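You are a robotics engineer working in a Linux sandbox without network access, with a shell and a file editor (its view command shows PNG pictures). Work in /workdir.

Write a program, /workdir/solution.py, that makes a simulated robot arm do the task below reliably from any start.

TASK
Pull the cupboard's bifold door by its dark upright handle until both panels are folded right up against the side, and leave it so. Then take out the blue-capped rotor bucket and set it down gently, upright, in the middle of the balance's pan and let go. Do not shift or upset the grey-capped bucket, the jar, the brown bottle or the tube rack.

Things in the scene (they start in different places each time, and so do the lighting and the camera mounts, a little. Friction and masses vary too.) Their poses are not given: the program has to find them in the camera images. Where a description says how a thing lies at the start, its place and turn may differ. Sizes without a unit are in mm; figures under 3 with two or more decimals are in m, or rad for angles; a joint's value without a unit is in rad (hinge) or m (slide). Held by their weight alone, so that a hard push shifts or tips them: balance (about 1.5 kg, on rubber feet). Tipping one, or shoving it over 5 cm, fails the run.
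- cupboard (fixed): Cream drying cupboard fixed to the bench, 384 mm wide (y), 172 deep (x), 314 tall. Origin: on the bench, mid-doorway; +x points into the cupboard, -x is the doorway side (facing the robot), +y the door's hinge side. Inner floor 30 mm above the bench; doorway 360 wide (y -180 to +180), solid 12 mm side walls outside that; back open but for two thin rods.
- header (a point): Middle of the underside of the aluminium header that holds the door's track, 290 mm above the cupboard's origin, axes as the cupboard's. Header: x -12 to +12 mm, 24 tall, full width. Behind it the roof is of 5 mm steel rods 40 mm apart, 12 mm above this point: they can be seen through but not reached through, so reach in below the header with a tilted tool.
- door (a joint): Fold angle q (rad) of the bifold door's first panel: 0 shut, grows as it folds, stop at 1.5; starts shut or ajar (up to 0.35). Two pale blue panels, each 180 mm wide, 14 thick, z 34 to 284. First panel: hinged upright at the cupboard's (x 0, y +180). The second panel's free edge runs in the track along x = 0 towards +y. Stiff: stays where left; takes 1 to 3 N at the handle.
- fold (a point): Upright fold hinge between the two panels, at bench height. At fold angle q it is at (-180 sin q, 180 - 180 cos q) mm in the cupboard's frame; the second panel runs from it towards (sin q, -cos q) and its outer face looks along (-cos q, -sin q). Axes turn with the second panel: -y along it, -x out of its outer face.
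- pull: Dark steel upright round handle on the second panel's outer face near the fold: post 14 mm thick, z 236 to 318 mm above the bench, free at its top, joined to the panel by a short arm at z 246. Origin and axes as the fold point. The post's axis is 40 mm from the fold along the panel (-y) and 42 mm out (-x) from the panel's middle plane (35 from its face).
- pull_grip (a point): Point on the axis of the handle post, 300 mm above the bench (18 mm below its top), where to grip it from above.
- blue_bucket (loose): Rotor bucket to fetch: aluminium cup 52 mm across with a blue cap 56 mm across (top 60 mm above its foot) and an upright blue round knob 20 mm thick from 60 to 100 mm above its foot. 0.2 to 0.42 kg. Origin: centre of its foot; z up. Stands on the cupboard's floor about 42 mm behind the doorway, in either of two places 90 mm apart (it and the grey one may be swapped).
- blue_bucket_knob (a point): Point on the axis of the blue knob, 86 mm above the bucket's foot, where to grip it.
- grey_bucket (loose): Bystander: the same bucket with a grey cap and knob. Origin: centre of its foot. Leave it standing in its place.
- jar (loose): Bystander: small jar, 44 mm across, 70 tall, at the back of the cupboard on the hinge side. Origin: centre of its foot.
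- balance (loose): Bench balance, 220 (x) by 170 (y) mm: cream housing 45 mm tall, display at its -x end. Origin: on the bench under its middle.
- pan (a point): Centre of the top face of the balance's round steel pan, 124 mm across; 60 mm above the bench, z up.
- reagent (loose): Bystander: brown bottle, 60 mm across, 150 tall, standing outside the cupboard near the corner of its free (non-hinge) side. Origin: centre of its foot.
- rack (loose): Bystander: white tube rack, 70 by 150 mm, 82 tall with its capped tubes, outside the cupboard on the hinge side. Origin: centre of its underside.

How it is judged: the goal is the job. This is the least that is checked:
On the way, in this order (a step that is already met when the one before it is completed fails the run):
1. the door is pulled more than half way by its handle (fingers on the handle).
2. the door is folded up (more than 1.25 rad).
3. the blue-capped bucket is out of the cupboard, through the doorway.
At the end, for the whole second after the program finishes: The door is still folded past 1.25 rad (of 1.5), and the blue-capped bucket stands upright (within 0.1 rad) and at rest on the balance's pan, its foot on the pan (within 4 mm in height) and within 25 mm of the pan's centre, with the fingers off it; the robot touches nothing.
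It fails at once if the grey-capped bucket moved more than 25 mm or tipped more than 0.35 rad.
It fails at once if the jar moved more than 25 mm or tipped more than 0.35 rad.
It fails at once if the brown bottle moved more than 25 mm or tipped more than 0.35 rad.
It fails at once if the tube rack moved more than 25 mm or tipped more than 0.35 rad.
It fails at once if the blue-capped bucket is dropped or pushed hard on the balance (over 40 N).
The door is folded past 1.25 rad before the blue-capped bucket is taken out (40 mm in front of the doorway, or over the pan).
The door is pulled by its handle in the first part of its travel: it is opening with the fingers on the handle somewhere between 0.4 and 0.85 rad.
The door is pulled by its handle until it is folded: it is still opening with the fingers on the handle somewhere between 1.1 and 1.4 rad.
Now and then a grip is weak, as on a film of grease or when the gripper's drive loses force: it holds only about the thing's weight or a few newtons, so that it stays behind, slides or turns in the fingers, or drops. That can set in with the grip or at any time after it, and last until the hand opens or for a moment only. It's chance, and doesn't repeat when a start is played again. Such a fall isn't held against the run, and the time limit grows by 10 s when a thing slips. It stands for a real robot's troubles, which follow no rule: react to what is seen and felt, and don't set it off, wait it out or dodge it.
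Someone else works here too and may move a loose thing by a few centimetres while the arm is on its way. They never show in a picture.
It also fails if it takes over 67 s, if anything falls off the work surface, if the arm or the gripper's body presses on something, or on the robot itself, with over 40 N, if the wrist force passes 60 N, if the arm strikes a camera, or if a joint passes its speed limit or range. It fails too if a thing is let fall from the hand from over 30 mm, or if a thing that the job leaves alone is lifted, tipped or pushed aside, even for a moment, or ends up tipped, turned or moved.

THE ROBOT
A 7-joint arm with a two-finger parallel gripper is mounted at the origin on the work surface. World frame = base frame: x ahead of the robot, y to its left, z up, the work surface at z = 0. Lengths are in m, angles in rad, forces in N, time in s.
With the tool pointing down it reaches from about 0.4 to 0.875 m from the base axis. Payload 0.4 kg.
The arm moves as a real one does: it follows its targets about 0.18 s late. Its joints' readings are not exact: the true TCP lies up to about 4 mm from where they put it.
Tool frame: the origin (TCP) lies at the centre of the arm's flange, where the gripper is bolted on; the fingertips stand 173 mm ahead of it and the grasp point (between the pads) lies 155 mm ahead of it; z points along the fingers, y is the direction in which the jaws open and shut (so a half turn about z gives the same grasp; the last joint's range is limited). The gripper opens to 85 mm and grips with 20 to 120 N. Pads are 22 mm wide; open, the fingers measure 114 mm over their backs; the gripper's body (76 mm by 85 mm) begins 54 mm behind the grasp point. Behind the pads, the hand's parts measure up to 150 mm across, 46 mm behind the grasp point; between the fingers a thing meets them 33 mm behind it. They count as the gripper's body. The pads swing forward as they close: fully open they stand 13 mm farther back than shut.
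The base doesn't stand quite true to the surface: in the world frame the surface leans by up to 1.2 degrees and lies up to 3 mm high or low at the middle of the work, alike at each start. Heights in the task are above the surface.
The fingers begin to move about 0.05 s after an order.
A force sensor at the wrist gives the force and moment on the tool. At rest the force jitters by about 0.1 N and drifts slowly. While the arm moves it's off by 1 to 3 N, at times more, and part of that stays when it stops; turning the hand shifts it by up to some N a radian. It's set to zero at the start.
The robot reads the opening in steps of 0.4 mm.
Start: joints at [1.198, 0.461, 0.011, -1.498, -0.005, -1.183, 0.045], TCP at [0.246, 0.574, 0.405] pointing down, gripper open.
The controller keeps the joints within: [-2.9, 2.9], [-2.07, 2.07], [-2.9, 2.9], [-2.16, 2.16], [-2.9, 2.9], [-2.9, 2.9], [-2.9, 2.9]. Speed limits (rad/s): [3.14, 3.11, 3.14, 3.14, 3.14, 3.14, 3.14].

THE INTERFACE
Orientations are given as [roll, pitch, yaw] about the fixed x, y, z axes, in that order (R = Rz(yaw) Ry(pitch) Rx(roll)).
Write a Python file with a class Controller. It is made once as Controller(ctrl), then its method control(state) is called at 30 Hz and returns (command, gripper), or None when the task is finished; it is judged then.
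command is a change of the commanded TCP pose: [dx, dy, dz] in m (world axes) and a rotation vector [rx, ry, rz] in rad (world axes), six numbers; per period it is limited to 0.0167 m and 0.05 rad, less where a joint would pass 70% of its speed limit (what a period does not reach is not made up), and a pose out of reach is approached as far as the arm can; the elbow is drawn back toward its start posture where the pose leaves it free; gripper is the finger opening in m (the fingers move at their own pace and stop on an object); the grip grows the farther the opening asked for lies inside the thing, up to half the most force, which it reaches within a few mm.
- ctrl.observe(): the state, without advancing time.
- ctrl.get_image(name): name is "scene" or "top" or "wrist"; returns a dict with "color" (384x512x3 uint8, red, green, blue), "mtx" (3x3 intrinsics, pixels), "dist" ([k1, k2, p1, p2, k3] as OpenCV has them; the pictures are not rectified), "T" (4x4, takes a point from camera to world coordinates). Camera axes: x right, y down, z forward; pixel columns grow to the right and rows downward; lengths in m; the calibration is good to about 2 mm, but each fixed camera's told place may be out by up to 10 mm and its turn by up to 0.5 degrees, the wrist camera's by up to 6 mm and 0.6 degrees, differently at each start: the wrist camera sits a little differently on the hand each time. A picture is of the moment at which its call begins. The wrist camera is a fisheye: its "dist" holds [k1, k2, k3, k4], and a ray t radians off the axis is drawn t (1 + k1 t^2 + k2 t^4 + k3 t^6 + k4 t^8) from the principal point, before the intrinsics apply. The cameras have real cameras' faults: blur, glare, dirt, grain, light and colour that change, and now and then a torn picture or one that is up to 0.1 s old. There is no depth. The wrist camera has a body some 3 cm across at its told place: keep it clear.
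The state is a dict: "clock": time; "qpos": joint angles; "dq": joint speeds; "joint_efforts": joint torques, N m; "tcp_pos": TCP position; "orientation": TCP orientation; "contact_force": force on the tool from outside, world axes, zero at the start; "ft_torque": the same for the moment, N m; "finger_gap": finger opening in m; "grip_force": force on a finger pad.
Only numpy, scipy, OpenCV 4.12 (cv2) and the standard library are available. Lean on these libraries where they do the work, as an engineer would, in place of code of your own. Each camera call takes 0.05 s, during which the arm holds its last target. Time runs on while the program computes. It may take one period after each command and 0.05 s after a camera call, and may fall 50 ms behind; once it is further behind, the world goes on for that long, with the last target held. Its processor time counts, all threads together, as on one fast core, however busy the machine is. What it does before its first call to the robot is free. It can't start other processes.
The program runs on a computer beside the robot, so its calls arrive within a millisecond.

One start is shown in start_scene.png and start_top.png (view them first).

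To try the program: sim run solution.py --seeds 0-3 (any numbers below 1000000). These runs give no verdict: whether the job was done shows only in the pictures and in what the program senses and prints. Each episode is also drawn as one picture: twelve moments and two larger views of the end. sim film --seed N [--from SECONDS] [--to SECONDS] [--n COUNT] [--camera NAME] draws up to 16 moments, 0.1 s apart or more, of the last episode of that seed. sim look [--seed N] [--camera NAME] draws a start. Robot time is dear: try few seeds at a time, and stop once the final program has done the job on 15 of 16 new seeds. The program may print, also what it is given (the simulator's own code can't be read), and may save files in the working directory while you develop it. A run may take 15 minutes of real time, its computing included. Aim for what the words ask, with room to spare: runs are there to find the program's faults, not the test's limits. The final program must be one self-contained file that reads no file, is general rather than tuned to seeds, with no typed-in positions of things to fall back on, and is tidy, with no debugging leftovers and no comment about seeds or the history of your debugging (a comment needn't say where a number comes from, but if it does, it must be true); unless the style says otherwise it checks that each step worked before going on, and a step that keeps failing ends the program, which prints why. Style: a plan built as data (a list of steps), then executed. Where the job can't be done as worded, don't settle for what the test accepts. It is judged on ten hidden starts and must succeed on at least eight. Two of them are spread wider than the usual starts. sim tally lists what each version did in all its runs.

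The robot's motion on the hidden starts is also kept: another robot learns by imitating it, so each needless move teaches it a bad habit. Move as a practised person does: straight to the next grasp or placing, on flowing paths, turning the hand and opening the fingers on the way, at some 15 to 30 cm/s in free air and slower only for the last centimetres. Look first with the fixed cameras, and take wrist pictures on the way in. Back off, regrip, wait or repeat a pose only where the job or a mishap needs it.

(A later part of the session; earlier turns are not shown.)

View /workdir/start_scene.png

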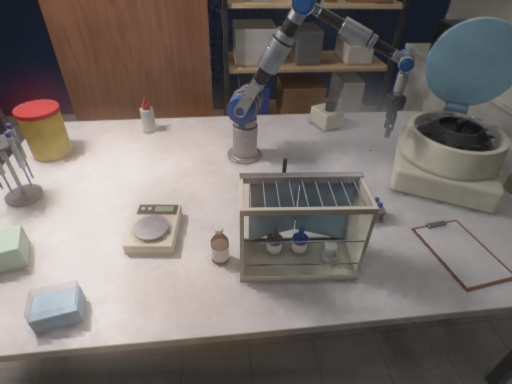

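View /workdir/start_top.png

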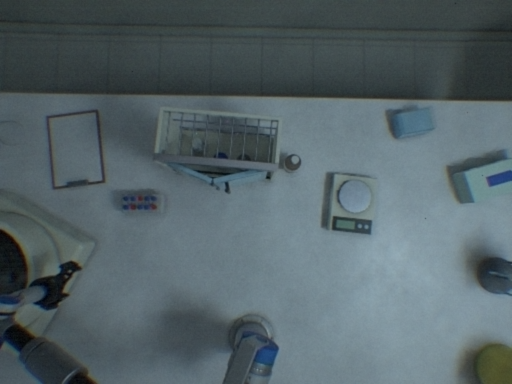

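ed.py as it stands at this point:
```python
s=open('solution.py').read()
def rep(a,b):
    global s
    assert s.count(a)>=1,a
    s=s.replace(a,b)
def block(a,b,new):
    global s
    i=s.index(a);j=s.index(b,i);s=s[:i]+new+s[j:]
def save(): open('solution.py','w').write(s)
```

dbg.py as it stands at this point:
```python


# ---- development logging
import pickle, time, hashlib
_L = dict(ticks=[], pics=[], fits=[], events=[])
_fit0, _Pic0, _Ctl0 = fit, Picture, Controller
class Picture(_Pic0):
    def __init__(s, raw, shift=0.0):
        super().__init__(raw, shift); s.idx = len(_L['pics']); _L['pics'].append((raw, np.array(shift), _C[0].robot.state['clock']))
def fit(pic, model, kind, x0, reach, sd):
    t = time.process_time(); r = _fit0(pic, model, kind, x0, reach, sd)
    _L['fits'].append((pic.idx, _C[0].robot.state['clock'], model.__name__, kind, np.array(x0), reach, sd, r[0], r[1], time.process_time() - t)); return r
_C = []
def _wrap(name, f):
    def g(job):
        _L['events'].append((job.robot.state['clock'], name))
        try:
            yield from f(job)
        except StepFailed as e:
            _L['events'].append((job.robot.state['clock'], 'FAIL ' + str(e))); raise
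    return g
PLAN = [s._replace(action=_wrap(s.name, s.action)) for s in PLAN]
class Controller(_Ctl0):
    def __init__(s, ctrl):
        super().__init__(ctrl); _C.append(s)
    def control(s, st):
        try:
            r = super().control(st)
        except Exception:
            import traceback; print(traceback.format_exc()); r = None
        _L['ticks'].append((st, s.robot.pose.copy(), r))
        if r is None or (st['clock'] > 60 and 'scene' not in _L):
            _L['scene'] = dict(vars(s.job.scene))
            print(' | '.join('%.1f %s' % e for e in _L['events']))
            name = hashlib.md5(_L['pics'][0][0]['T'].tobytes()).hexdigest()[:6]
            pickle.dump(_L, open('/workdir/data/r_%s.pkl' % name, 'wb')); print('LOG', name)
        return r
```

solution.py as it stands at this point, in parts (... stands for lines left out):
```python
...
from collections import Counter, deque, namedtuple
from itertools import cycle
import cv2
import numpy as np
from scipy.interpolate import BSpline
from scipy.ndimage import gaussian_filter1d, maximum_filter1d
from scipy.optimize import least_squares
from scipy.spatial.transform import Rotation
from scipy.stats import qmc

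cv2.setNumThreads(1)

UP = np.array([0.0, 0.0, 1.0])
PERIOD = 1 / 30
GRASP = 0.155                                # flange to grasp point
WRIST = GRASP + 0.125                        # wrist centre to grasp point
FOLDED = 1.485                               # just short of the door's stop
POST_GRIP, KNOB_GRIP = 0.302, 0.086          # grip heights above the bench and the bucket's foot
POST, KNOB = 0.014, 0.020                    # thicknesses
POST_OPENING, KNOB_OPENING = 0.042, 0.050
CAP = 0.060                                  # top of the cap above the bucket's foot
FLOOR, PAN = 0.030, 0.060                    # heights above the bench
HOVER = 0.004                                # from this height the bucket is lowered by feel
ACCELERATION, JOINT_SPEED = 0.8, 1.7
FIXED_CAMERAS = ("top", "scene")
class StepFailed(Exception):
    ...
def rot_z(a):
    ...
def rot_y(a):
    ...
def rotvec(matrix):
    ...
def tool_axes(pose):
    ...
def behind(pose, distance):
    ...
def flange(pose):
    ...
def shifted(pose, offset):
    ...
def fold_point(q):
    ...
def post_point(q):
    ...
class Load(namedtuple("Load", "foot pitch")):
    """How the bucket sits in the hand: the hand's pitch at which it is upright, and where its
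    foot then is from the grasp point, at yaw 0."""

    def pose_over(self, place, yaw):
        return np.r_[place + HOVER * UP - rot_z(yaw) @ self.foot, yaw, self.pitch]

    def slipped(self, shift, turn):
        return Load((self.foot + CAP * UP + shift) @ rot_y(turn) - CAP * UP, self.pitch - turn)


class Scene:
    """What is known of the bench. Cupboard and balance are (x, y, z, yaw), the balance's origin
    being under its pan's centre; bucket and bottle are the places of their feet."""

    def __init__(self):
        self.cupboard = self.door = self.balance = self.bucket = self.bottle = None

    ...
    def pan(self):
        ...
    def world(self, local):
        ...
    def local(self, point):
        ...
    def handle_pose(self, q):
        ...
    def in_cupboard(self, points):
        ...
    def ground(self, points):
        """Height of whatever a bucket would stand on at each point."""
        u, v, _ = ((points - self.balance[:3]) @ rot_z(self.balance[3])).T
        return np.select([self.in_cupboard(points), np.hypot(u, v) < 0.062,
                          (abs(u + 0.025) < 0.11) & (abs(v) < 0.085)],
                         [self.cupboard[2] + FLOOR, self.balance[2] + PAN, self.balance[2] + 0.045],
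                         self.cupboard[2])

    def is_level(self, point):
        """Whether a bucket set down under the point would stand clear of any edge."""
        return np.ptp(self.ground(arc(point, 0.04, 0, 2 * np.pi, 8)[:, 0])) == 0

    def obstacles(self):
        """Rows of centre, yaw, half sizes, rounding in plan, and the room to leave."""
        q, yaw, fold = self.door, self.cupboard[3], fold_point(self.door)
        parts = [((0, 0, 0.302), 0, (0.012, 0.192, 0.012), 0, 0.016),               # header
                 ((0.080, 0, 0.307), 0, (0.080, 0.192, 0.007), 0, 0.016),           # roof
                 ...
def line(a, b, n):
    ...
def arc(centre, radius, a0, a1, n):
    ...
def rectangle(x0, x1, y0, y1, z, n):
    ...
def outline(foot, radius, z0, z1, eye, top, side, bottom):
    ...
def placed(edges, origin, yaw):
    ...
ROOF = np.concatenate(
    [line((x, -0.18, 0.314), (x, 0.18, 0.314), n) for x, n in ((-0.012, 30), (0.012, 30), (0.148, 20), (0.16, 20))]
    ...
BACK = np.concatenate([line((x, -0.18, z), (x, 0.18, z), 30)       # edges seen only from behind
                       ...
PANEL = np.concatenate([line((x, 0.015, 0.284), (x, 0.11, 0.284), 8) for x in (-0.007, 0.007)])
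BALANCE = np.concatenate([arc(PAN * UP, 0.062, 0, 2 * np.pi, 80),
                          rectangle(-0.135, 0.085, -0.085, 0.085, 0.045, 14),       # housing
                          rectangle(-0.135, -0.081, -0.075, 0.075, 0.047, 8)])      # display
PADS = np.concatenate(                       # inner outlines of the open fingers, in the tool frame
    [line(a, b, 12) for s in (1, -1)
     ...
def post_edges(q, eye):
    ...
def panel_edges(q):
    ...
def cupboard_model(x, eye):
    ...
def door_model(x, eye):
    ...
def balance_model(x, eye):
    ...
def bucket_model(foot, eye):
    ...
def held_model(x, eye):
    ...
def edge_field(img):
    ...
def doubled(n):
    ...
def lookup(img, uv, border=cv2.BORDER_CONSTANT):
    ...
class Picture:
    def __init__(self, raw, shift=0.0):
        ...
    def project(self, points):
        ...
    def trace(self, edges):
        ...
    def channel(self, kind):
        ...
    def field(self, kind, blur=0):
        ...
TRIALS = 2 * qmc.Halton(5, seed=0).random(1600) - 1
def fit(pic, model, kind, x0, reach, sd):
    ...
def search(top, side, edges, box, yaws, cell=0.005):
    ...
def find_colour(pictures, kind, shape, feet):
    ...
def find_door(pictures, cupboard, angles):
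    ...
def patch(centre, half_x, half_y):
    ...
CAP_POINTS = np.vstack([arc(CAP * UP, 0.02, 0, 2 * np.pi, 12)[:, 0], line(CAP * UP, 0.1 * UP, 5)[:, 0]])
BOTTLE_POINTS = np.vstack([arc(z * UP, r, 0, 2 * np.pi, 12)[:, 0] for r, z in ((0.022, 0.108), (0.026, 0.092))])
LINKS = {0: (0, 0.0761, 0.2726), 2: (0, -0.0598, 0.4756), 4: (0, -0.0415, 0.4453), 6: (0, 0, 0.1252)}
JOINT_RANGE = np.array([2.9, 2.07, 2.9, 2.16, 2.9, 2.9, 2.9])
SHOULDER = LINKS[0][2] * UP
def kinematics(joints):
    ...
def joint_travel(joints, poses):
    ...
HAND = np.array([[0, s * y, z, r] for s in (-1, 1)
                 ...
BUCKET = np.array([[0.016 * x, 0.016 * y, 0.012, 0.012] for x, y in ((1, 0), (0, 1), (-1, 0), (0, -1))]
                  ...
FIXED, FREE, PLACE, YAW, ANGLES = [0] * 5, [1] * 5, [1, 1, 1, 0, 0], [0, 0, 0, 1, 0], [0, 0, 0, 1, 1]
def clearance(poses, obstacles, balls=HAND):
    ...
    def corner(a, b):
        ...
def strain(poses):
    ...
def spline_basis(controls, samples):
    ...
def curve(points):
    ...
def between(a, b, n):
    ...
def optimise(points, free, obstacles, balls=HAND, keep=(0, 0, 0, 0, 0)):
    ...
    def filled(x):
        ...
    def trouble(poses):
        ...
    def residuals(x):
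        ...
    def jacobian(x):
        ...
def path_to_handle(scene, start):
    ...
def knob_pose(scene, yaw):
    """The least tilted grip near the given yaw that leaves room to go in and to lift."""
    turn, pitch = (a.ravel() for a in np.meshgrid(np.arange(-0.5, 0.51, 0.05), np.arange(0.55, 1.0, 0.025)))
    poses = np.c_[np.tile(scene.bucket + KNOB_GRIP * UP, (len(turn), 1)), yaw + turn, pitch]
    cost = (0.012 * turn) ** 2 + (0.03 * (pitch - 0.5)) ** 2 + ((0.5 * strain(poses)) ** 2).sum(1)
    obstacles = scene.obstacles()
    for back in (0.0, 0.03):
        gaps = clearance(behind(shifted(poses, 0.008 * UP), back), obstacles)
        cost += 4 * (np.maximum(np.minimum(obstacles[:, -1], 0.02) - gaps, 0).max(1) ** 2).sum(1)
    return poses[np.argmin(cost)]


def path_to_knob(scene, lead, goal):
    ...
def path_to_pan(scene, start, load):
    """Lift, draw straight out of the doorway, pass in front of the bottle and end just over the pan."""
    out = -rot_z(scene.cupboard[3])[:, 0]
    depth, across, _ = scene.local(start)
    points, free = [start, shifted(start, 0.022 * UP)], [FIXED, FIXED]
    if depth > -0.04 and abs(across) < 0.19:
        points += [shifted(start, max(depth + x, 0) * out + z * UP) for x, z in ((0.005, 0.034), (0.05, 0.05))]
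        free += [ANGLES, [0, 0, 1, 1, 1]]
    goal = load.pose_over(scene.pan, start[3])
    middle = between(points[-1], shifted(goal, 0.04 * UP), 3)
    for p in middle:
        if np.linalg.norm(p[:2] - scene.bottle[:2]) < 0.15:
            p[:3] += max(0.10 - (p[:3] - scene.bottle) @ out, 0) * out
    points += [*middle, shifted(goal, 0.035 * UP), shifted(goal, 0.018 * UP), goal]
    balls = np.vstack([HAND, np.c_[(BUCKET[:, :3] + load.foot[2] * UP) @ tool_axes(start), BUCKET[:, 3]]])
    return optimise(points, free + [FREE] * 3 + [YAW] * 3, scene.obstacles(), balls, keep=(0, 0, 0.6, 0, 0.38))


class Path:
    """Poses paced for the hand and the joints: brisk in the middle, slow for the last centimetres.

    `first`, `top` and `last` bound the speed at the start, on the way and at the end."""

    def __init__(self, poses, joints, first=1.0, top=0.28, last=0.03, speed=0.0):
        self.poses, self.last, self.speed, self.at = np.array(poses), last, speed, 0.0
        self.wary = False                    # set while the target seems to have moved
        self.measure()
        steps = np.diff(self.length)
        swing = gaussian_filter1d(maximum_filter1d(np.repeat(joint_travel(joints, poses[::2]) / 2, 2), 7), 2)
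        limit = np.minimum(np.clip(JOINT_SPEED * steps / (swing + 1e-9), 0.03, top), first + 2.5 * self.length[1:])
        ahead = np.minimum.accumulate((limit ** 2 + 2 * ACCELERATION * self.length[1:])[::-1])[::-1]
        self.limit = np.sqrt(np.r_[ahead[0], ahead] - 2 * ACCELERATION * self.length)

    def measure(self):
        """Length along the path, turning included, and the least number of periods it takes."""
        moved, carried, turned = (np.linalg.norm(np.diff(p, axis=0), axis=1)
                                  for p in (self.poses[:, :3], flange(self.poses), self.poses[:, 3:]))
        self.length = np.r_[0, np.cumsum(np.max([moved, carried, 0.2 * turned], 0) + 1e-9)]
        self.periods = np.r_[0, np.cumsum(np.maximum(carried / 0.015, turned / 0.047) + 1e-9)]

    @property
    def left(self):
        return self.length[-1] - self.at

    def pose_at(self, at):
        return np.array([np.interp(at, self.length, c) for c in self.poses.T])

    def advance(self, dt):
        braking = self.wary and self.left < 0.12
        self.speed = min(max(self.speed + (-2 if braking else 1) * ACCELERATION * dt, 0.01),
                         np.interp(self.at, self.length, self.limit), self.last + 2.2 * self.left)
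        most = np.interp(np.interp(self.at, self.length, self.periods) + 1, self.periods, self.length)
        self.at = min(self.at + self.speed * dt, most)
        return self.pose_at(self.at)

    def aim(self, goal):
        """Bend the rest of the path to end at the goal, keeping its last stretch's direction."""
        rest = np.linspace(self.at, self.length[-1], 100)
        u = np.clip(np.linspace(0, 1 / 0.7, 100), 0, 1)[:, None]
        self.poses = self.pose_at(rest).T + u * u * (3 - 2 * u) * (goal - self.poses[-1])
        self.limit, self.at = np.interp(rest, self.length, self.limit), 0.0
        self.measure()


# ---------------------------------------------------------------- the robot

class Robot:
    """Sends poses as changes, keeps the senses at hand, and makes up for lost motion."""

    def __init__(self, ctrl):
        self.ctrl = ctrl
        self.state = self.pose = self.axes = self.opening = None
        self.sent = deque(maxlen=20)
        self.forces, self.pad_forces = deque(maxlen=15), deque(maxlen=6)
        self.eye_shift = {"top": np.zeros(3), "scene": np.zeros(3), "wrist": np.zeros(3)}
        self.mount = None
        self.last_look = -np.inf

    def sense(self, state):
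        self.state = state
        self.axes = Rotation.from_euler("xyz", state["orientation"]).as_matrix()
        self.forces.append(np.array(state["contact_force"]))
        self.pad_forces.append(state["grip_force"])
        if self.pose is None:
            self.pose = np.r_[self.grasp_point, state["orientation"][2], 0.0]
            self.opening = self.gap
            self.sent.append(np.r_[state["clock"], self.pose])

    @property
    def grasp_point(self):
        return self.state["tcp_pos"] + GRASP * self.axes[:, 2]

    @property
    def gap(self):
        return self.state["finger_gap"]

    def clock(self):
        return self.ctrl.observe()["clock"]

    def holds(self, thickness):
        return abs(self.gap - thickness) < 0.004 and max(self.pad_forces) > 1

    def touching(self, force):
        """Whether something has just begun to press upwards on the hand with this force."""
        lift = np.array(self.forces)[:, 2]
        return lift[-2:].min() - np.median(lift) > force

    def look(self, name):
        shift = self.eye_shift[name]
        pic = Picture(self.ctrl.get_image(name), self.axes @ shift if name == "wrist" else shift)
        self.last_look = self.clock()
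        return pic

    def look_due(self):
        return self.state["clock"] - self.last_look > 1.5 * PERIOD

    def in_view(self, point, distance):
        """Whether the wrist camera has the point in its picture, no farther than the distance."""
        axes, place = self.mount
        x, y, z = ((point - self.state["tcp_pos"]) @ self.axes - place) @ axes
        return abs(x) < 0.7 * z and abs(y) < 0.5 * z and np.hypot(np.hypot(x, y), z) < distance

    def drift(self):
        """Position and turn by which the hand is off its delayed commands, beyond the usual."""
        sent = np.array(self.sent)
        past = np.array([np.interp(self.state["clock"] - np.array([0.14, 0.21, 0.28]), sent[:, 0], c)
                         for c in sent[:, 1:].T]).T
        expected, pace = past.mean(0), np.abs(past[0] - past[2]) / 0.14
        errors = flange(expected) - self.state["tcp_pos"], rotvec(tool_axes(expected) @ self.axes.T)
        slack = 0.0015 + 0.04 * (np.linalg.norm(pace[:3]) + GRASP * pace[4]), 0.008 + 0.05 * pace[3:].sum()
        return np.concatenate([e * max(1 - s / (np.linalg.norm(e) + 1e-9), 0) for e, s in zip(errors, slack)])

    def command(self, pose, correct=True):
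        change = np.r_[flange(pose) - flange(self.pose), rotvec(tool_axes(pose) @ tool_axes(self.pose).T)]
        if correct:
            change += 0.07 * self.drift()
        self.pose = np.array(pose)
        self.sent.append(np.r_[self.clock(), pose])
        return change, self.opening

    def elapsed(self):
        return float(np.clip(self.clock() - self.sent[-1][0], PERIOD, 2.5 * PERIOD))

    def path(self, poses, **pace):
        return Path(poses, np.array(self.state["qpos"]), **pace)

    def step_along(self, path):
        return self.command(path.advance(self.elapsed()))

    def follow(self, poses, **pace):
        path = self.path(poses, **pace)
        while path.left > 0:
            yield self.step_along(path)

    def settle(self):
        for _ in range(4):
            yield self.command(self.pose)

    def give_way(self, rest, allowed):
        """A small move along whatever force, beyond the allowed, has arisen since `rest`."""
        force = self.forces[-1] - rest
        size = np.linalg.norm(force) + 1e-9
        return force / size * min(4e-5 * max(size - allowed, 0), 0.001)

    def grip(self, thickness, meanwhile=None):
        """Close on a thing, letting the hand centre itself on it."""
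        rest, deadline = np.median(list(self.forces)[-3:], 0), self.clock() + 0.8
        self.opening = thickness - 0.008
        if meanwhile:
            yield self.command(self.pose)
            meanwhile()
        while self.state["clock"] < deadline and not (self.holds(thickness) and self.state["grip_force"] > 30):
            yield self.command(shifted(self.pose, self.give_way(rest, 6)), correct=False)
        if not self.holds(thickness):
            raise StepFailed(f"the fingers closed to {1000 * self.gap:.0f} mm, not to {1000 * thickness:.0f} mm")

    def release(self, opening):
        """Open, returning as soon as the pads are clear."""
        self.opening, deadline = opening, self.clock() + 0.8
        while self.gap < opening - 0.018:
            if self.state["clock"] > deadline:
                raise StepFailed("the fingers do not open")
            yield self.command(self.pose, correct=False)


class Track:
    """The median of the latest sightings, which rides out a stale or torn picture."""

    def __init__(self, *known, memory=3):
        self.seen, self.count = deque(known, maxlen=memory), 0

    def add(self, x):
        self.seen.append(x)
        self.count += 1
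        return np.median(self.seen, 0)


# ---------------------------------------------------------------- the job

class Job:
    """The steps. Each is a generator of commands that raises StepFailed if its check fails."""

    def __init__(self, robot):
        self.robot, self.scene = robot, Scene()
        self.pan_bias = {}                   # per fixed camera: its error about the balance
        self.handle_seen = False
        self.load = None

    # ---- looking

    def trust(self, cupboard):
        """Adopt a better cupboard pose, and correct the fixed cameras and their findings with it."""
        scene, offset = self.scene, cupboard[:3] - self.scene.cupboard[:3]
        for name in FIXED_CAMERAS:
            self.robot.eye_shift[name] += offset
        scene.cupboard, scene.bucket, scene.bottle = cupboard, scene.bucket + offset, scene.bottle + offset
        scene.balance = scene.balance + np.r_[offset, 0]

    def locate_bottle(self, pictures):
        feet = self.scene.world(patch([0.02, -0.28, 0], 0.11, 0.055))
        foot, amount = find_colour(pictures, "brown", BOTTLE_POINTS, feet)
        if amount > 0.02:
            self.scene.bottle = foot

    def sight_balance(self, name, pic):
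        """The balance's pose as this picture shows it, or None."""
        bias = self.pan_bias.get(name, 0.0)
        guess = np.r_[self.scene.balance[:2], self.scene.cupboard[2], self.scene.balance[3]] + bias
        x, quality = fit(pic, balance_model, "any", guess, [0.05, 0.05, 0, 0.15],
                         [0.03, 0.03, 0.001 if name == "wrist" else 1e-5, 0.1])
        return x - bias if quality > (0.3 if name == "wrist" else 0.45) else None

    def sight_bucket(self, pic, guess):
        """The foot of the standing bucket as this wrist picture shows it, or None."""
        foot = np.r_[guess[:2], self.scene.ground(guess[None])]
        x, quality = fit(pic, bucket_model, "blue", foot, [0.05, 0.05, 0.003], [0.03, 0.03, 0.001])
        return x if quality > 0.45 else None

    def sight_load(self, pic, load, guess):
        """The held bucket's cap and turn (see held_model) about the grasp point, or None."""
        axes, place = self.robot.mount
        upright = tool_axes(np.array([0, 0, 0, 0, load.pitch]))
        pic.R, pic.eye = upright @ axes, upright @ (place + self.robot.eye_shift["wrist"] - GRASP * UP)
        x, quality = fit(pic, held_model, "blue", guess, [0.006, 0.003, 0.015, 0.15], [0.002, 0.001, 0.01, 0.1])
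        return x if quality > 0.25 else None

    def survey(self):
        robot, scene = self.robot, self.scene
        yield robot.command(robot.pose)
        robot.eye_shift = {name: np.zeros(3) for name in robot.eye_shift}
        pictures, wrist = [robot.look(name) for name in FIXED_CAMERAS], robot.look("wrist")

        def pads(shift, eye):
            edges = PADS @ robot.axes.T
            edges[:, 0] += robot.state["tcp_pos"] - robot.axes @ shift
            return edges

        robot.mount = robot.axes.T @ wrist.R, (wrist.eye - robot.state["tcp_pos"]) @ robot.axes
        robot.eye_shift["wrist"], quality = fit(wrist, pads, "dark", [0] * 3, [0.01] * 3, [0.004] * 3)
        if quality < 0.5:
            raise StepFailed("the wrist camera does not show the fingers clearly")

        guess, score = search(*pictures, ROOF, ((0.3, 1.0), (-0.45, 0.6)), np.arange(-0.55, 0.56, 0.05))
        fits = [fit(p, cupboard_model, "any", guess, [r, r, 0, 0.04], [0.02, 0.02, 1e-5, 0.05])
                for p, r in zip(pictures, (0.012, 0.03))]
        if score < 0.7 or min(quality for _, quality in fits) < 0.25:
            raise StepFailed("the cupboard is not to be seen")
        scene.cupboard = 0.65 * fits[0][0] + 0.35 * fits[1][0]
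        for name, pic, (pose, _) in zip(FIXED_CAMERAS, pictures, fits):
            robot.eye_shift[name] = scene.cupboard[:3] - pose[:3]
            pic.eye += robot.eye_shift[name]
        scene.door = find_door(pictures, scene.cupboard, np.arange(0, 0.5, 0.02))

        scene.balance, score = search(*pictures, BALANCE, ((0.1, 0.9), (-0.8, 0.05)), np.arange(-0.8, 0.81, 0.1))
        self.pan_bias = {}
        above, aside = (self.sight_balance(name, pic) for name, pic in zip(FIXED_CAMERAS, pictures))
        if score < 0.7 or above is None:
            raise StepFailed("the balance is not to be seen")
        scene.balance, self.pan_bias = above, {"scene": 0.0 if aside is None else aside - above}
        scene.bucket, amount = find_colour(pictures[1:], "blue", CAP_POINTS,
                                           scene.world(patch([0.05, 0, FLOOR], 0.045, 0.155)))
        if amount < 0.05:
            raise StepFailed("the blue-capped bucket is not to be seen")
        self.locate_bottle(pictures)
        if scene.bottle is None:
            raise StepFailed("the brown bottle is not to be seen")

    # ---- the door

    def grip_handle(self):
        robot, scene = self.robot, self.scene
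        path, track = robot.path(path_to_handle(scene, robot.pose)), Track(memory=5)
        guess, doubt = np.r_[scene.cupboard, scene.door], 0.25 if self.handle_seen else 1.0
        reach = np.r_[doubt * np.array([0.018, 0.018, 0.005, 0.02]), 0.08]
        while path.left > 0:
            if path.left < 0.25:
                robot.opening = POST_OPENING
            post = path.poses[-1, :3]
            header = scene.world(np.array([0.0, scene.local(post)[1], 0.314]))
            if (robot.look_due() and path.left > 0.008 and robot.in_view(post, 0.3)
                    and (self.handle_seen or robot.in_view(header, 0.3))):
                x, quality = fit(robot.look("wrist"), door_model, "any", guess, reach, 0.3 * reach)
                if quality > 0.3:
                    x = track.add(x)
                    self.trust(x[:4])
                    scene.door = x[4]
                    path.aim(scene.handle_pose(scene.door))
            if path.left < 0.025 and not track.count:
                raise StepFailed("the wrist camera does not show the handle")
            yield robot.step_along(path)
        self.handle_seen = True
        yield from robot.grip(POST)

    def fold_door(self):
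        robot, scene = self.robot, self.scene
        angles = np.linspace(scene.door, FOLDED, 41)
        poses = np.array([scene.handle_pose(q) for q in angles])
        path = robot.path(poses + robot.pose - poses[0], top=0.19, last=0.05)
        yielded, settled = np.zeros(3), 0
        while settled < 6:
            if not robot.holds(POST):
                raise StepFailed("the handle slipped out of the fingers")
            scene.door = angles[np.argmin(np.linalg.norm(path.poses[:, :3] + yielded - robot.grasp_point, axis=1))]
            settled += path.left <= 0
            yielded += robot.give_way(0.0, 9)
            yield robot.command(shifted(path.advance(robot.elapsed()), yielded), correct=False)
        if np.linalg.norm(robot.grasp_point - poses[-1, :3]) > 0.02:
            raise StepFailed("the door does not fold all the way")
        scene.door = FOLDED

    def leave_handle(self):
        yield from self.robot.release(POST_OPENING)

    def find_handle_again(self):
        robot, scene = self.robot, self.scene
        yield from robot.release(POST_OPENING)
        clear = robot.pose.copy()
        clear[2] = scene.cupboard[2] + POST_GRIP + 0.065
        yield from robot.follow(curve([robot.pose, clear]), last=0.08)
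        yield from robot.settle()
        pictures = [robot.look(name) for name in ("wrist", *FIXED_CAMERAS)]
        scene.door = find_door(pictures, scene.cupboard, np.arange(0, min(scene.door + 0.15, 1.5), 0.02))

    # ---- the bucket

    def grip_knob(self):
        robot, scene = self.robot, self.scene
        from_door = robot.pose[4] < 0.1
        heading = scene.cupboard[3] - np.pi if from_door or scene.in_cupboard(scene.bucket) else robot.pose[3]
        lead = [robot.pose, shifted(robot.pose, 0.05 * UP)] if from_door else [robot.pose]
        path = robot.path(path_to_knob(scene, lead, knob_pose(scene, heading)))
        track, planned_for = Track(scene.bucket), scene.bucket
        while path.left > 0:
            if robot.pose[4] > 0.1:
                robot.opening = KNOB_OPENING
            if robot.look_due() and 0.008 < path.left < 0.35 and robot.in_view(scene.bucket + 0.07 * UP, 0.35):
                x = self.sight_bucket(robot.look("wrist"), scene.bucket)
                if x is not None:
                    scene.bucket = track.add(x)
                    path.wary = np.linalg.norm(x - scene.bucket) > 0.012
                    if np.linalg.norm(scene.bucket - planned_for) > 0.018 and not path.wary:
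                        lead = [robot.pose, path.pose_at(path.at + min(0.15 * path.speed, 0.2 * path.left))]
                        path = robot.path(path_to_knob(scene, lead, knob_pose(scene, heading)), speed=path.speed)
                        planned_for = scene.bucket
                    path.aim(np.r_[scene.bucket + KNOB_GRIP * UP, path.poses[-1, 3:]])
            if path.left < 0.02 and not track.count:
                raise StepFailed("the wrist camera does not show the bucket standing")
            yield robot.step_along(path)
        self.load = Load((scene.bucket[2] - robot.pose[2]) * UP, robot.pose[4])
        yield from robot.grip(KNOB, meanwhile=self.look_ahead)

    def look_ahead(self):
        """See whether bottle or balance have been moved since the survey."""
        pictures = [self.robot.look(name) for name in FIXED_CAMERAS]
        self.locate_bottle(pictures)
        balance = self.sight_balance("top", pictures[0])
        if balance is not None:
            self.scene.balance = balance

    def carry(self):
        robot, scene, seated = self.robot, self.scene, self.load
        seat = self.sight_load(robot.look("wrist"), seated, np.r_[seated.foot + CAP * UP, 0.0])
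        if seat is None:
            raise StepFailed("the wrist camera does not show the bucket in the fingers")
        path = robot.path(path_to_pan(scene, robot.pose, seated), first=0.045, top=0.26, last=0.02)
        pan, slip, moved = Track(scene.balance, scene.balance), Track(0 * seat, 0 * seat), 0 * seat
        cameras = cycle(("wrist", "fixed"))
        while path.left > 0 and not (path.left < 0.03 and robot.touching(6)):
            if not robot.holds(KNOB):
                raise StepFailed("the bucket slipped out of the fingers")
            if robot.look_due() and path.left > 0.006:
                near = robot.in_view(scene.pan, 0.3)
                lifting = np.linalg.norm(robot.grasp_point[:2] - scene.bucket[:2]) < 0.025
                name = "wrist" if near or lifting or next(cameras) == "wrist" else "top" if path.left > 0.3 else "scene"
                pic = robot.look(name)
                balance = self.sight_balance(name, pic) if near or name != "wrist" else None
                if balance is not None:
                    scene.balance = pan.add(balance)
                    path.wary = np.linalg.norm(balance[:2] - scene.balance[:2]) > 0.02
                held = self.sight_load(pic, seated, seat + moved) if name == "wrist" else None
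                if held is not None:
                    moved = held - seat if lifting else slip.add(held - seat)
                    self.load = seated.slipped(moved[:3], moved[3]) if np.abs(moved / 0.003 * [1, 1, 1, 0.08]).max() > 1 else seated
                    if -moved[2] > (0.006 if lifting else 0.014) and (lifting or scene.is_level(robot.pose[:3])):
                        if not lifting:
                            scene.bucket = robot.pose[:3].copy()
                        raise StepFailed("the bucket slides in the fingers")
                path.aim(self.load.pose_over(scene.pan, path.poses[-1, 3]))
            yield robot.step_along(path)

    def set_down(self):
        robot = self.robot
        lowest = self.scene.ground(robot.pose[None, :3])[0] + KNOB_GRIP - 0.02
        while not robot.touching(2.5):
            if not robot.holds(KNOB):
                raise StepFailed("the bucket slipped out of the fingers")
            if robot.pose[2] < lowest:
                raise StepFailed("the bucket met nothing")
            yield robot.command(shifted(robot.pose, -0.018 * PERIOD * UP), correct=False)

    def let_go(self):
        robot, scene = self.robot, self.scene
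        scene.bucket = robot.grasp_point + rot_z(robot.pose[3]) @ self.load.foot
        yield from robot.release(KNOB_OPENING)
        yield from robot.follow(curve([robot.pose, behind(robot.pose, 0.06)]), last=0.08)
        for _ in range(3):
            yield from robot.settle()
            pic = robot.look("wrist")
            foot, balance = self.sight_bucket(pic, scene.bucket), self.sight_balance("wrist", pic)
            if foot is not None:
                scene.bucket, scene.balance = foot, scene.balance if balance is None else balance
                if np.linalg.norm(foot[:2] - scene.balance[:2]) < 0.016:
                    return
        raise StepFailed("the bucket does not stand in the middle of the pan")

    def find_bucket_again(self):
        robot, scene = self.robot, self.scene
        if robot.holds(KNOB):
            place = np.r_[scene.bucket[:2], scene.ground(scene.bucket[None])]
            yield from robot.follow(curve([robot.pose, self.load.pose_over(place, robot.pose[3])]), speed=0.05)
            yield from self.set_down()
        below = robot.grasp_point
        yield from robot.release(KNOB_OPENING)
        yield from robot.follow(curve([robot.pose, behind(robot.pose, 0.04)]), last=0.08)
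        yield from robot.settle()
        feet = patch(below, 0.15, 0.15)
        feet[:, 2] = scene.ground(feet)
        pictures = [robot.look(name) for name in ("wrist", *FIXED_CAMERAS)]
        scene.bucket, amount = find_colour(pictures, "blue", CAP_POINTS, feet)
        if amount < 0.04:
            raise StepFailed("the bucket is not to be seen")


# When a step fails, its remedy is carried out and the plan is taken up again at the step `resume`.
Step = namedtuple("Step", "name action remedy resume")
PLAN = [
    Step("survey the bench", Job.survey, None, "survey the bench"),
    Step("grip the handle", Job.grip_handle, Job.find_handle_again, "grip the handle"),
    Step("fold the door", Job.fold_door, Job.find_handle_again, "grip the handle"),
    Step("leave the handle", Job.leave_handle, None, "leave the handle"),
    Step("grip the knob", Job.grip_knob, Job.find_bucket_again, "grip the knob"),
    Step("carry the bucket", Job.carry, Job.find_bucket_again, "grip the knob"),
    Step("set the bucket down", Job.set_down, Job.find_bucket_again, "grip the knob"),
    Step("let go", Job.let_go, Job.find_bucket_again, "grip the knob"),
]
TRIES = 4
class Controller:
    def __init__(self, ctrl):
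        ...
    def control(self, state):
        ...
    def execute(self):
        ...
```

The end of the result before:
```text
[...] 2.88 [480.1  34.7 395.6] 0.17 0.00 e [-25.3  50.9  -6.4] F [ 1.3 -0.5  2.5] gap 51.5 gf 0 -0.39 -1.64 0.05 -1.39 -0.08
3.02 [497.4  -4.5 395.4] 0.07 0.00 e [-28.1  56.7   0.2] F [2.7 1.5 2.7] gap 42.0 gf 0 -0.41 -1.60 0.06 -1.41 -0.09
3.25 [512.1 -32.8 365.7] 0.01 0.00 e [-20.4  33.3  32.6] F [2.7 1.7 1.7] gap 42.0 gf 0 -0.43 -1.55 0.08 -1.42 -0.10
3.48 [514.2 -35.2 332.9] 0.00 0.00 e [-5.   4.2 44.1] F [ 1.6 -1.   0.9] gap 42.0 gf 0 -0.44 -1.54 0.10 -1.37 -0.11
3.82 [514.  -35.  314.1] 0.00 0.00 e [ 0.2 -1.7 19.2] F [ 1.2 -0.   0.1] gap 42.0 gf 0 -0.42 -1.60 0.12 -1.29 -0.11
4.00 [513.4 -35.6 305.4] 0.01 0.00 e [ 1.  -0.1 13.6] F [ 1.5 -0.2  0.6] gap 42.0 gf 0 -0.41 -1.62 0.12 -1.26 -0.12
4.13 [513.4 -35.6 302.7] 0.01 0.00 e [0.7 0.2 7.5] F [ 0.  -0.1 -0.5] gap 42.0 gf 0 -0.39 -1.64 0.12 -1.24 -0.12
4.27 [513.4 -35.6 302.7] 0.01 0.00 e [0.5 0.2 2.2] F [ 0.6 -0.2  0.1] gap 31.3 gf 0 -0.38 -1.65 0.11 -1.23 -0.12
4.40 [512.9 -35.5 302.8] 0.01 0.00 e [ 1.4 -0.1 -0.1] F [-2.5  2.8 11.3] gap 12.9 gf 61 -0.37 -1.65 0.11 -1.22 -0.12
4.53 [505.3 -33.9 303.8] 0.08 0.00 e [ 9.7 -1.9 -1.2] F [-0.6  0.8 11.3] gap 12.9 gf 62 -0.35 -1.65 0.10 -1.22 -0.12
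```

```bash
cd /workdir && cp solution.py sol_v7.py && cat > e9.py <<'E'
from ed import *
rep("FOLDED = 1.485                               # just short of the door's stop","FOLDED = 1.5                                 # the door's stop")
rep("return lift[-2:].min() - np.median(lift) > force","return lift[-2:].mean() - np.median(lift) > force")
rep("np.arange(0.55, 1.0, 0.025)","np.arange(0.3, 1.0, 0.025)")
rep('''    def slipped(self, shift, turn):
        return Load((self.foot + CAP * UP + shift) @ rot_y(turn) - CAP * UP, self.pitch - turn)
''','''    def slipped(self, shift, turn):
        """The load after its cap has shifted and turned, if by more than the camera's scatter."""
        if np.abs(shift).max() < 0.003 and abs(turn) < 0.04:
            return self
        return Load((self.foot + CAP * UP + shift) @ rot_y(turn) - CAP * UP, self.pitch - turn)
''')
rep('''    def is_level(self, point):
        """Whether a bucket set down under the point would stand clear of any edge."""
        return np.ptp(self.ground(arc(point, 0.04, 0, 2 * np.pi, 8)[:, 0])) == 0
''','''    def under(self, point):
        return np.r_[point[:2], self.ground(point[None, :3])]

    def has_room(self, load, pose):
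        """Whether the load can be set down under the hand, clear of edges and obstacles."""
        place = self.under(pose)
        level = np.ptp(self.ground(arc(place, 0.045, 0, 2 * np.pi, 8)[:, 0])) == 0
        return level and clearance(load.pose_over(place, pose[3])[None], self.obstacles()).min() > 0.012
''')
rep('''        foot = np.r_[guess[:2], self.scene.ground(guess[None])]
        x, quality = fit(pic, bucket_model, "blue", foot, [0.05, 0.05, 0.003], [0.03, 0.03, 0.001])
''','''        x, quality = fit(pic, bucket_model, "blue", self.scene.under(guess), [0.05, 0.05, 0.003], [0.03, 0.03, 0.001])
''')
block("    def carry(self):","    def let_go(self):",'''    def carry(self):
        robot, scene, seated, origin = self.robot, self.scene, self.load, self.scene.bucket
        seat = self.sight_load(robot.look("wrist"), seated, np.r_[seated.foot + CAP * UP, 0.0])
        if seat is None:
            raise StepFailed("the wrist camera does not show the bucket in the fingers")
        path = robot.path(path_to_pan(scene, robot.pose, seated), first=0.045, top=0.26, last=0.02)
        slip = np.zeros(4)
        pan_track, slip_track, alternate = Track(scene.balance, scene.balance), Track(slip, slip), cycle((True, False))
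        while path.left > 0 and not (path.left < 0.03 and robot.touching(6)):
            lifting = np.linalg.norm(robot.grasp_point[:2] - origin[:2]) < 0.025
            scene.bucket = origin if lifting else scene.under(robot.pose)
            if not robot.holds(KNOB):
                raise StepFailed("the bucket slipped out of the fingers")
            if robot.look_due() and path.left > 0.006:
                near, fixed = robot.in_view(scene.pan, 0.3), "top" if path.left > 0.3 else "scene"
                name = "wrist" if near or lifting or next(alternate) else fixed
                pic = robot.look(name)
                balance = self.sight_balance(name, pic) if near or name == fixed else None
                if balance is not None:
                    scene.balance = pan_track.add(balance)
                    path.wary = np.linalg.norm(balance[:2] - scene.balance[:2]) > 0.02
                held = self.sight_load(pic, seated, seat + slip) if name == "wrist" else None
                if held is not None:
                    steady = slip_track.add(held - seat)
                    slip = held - seat if lifting else steady
                    self.load = seated.slipped(slip[:3], slip[3])
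                if slip[2] < -0.006 if lifting else (
                        slip[2] < -0.014 and path.left > 0.15 and scene.has_room(self.load, robot.pose)):
                    raise StepFailed("the bucket slides in the fingers")
                path.aim(self.load.pose_over(scene.pan, path.poses[-1, 3]))
            yield robot.step_along(path)

    def set_down(self):
        robot, scene = self.robot, self.scene
        scene.bucket = scene.under(robot.pose)
        while not robot.touching(2.5):
            if not robot.holds(KNOB):
                raise StepFailed("the bucket slipped out of the fingers")
            if robot.pose[2] < scene.bucket[2] + KNOB_GRIP - 0.02:
                raise StepFailed("the bucket met nothing")
            yield robot.command(shifted(robot.pose, -0.015 * PERIOD * UP), correct=False)

''')
rep('''                if slip[2] < -0.006 if lifting else (
                        slip[2] < -0.014 and path.left > 0.15 and scene.has_room(self.load, robot.pose)):
                    raise StepFailed("the bucket slides in the fingers")
''','''                if lifting and slip[2] < -0.006:
                    raise StepFailed("the bucket stays behind")
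                if slip[2] < -0.014 and path.left > 0.15 and scene.has_room(self.load, robot.pose):
                    raise StepFailed("the bucket slides in the fingers")
''')
block("    def find_bucket_again(self):","# When a step fails",'''    def find_bucket_again(self):
        """Set the bucket down if it is still held, open, and look for it around its last known place."""
        robot, scene = self.robot, self.scene
        if robot.holds(KNOB):
            down = self.load.pose_over(scene.bucket, robot.pose[3])
            path = robot.path(curve([robot.pose, down]), last=0.02, speed=0.08)
            while path.left > 0 and not robot.touching(6):
                yield robot.step_along(path)
            if robot.holds(KNOB):
                yield from self.set_down()
        yield from robot.release(KNOB_OPENING)
        yield from robot.follow(curve([robot.pose, behind(robot.pose, 0.04)]), last=0.08)
        yield from robot.settle()
        feet = patch(scene.bucket, 0.15, 0.15)
        feet[:, 2] = scene.ground(feet)
        pictures = [robot.look(name) for name in ("wrist", *FIXED_CAMERAS)]
        foot, amount = find_colour(pictures, "blue", CAP_POINTS, feet)
        if amount < 0.04:
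            raise StepFailed("the bucket is not to be seen")
        scene.bucket = foot


''')
save()
E
python3 e9.py && cat > inj.py <<'E'


# ---- development fault injection
_I = dict(B=0, C=0, A=0, E=0, D=0)
_Ctl1, _sl0, _sb0 = Controller, Job.sight_load, Job.sight_bucket
def _step(): return _L['events'][-1][1] if _L['events'] else ''
def _sl(job, pic, load, guess):
    if 'A' in FAULTS and _I['A'] == 0 and _step() == 'carry the bucket' and job.scene.local(job.robot.grasp_point)[0] < -0.03:
        x = _sl0(job, pic, load, _I['seat'])
        return None if x is None else x - [0, 0, 0.016, 0]
    x = _sl0(job, pic, load, guess)
    if x is not None: _I['seat'] = x
    return x
def _sb(job, pic, guess):
    x = _sb0(job, pic, guess)
    if 'E' in FAULTS and _step() == 'let go' and _I['E'] < 3:
        _I['E'] += 1; return None
    if 'D' in FAULTS and _step() == 'grip the knob' and not _I['D'] and x is not None:
        if np.linalg.norm(job.robot.grasp_point - x - KNOB_GRIP * UP) > 0.11: return x + rot_z(job.scene.cupboard[3]) @ MOVE
        _I['D'] = 1
    return x
Job.sight_load, Job.sight_bucket = _sl, _sb
class Controller(_Ctl1):
    def control(s, st):
        if _I['C'] == 1: st = dict(st, grip_force=30.0)
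        r = super().control(st)
        if r is None: return r
        c, g = r; n = _step()
        if 'slides' in n: _I['A'] = 1
        if 'B' in FAULTS and _I['B'] == 0 and n == 'fold the door' and s.job.scene.door > 0.6: _I['B'] = 1
        if 'C' in FAULTS and _I['C'] == 0 and n == 'carry the bucket': _I['C'] = 1
        for k, w in (('B', 0.0155), ('C', 0.0215)):
            if _I[k] == 1:
                if g > 0.03: _I[k] = 2
                else: g = w
        return c, g
E
cat > goi.sh <<'E'
#!/bin/bash
cd /workdir; (cat solution.py dbg.py; echo "FAULTS='$2'; MOVE=np.array([$3])"; cat inj.py) > inject.py; sim run inject.py --seeds $1 > out.txt 2>&1
python3 - <<'P'
import re,os
seed=None
for l in open('/workdir/out.txt'):
    m=re.match(r'seed (\d+):',l)
    if m: seed=m[1]
    m=re.search(r'LOG (\w+)',l)
    if m and os.path.exists('/workdir/data/r_%s.pkl'%m[1]): os.rename('/workdir/data/r_%s.pkl'%m[1],'/workdir/data/ri%s.pkl'%seed)
P
grep -v "LOG\|printed:" out.txt
E
chmod +x goi.sh; ./goi.sh 31 BCAED 0,0.03,0
```

```text
seed 31: stopped at 32.74 s: the program stopped with an error, or used up its computing time (32.74 s, 0.41 s of it while the program computed)
  peaks (forces smoothed over 0.04 s; joint_speed as a share of its limit): {'wrist_N': 21.74, 'joint_speed': 0.43}; upsets: ['balance was moved 18 mm at 21.5 s']
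    Traceback (most recent call last):
      File "/workdir/inject.py", line 1148, in control
        r = super().control(st)
      File "/workdir/inject.py", line 1120, in control
    OSError: [Errno 27] File too large
    Could not fold the door: the handle slipped out of the fingers. Trying again.
    Could not carry the bucket: the bucket stays behind. Trying again.
    Could not carry the bucket: the bucket slides in the fingers. Trying again.
    Could not let go: the bucket does not stand in the middle of the pan. Trying again.
    0.0 survey the bench | 0.0 grip the handle | 4.6 fold the door | 5.8 FAIL the handle slipped out of the fingers | 6.6 grip the handle | 7.9 fold the door | 8.8 leave the handle | 9.0 grip the knob | 14.1 carry the bucket | 14.5 FAIL the bucket stays behind | 17.3 grip the knob | 18.4 carry the bucket | 19.8 FAIL the bucket slides in the fingers | 23.2 grip the knob | 24.4 carry the bucket | 26.6 set the bucket down | 26.9 let go | 28.1 FAIL the bucket does not stand in the middle of the pan | 28.7 grip the knob | 30.1 carry the bucket | 31.3 set the bucket down | 31.9 let go
seed 31 drawn, picture: /workdir/pics/film_29_31.png
1 run
```

View /workdir/pics/film_29_31.png

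```bash
cd /workdir && ls -la data | tail -8; sim film --seed 31 --from 13 --to 25 --n 16 --camera wrist
```

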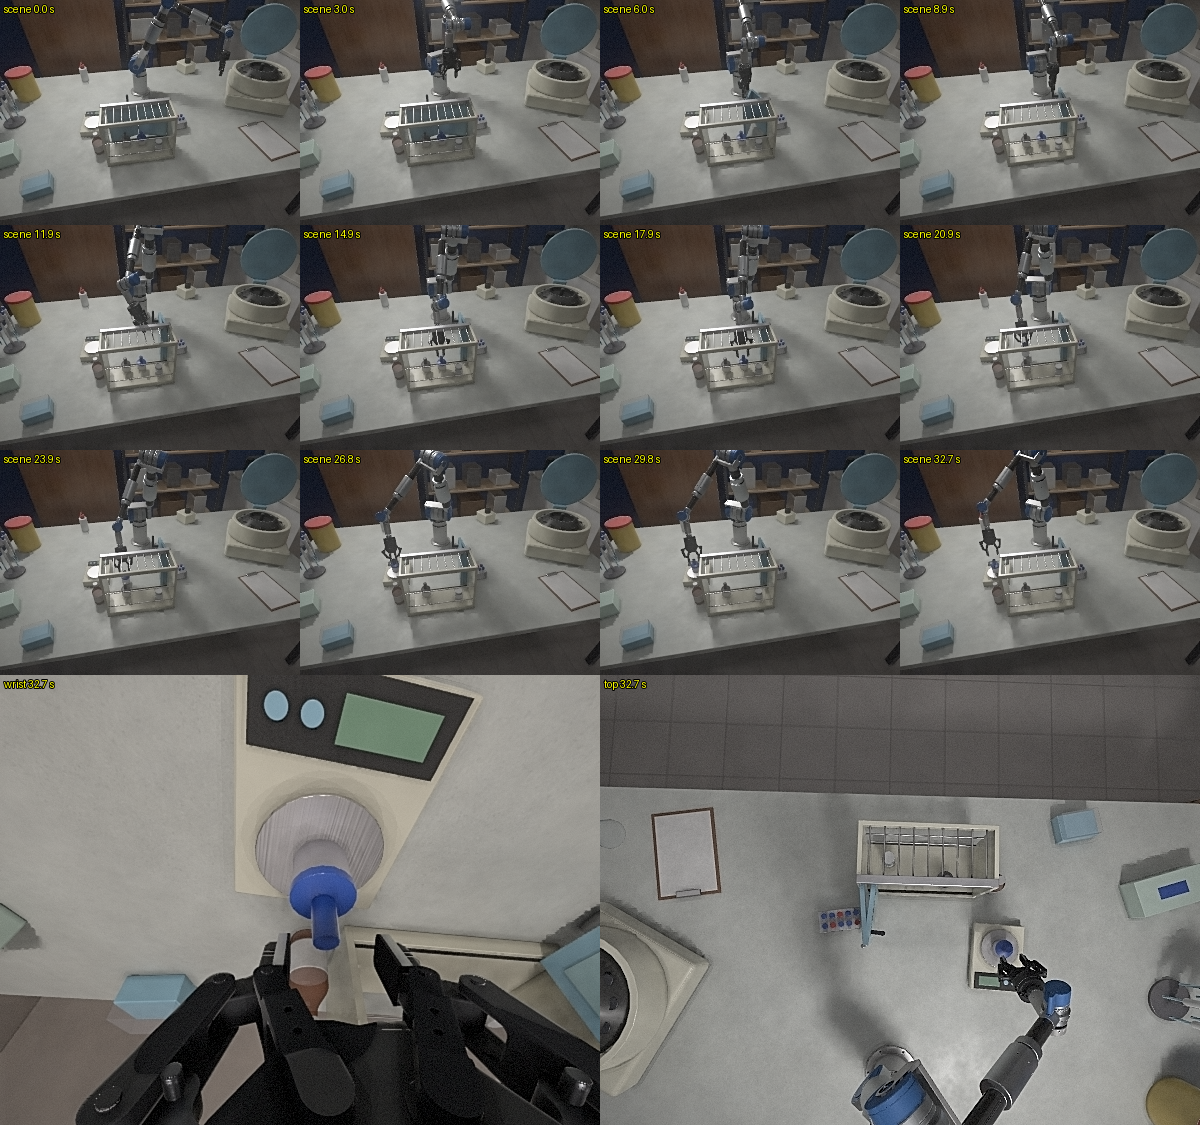

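```text
-rw-r--r-- 1 agent agent  1771467 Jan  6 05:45 s18.pkl
-rw-r--r-- 1 agent agent  1771467 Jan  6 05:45 s19.pkl
-rw-r--r-- 1 agent agent  1771467 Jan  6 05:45 s20.pkl
-rw-r--r-- 1 agent agent  1771467 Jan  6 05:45 s21.pkl
-rw-r--r-- 1 agent agent  1771467 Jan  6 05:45 s22.pkl
-rw-r--r-- 1 agent agent  1771467 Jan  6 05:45 s23.pkl
-rw-r--r-- 1 agent agent  1771467 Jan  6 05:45 s24.pkl
-rw-r--r-- 1 agent agent  1771467 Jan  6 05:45 s25.pkl
picture: /workdir/pics/part_0_31.png
```

View /workdir/pics/part_0_31.png

```bash
cd /workdir && ls -la data | grep "r"; rm -f data/r_*.pkl
```

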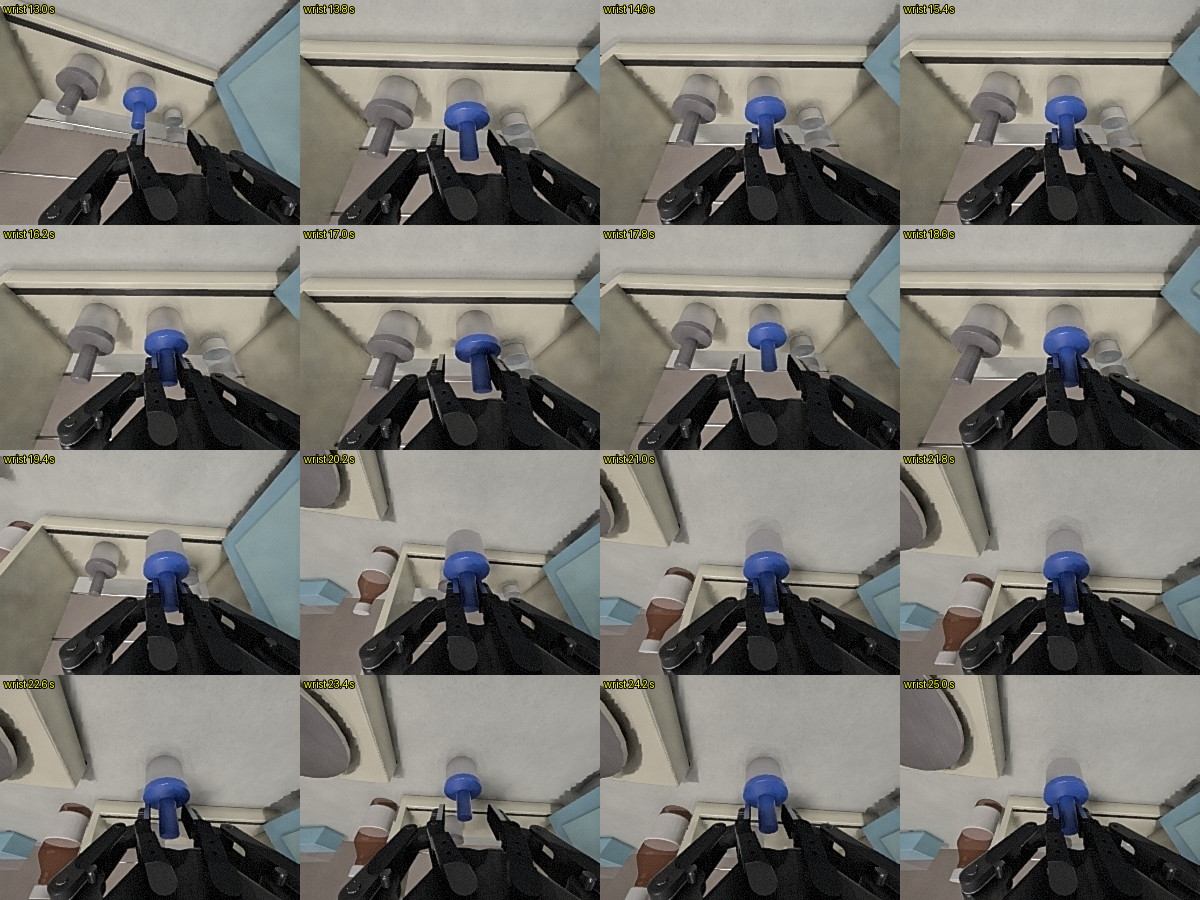

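```text
drwxr-xr-x 2 agent agent     4096 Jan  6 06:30 .
drwxr-xr-x 5 agent agent     4096 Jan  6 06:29 ..
-rw-r--r-- 1 agent agent 12640721 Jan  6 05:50 ex.pkl
-rw-r--r-- 1 agent agent 10860207 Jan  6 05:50 ex0.pkl
-rw-r--r-- 1 agent agent 12640721 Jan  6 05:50 ex12.pkl
-rw-r--r-- 1 agent agent 39255874 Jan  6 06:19 r0.pkl
-rw-r--r-- 1 agent agent 45179090 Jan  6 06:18 r11.pkl
-rw-r--r-- 1 agent agent 36889166 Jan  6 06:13 r12.pkl
-rw-r--r-- 1 agent agent 32150145 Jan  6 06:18 r18.pkl
-rw-r--r-- 1 agent agent 35696038 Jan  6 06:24 r30.pkl
-rw-r--r-- 1 agent agent 33334709 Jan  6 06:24 r31.pkl
-rw-r--r-- 1 agent agent 39817250 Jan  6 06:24 r32.pkl
-rw-r--r-- 1 agent agent 34515270 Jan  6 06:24 r33.pkl
-rw-r--r-- 1 agent agent 67108864 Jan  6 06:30 r_cffc7f.pkl
-rw-r--r-- 1 agent agent  1771467 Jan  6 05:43 s0.pkl
-rw-r--r-- 1 agent agent  1771467 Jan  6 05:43 s1.pkl
-rw-r--r-- 1 agent agent  1771467 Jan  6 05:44 s10.pkl
-rw-r--r-- 1 agent agent  1771467 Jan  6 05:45 s11.pkl
-rw-r--r-- 1 agent agent  1771467 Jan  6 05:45 s12.pkl
-rw-r--r-- 1 agent agent  1771467 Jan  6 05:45 s13.pkl
-rw-r--r-- 1 agent agent  1771467 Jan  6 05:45 s14.pkl
-rw-r--r-- 1 agent agent  1771467 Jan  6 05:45 s15.pkl
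-rw-r--r-- 1 agent agent  1771467 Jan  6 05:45 s16.pkl
-rw-r--r-- 1 agent agent  1771467 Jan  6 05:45 s17.pkl
-rw-r--r-- 1 agent agent  1771467 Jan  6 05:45 s18.pkl
-rw-r--r-- 1 agent agent  1771467 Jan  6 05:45 s19.pkl
-rw-r--r-- 1 agent agent  1771467 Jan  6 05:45 s20.pkl
-rw-r--r-- 1 agent agent  1771467 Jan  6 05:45 s21.pkl
-rw-r--r-- 1 agent agent  1771467 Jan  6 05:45 s22.pkl
-rw-r--r-- 1 agent agent  1771467 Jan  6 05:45 s23.pkl
-rw-r--r-- 1 agent agent  1771467 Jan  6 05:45 s24.pkl
-rw-r--r-- 1 agent agent  1771467 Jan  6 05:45 s25.pkl
```

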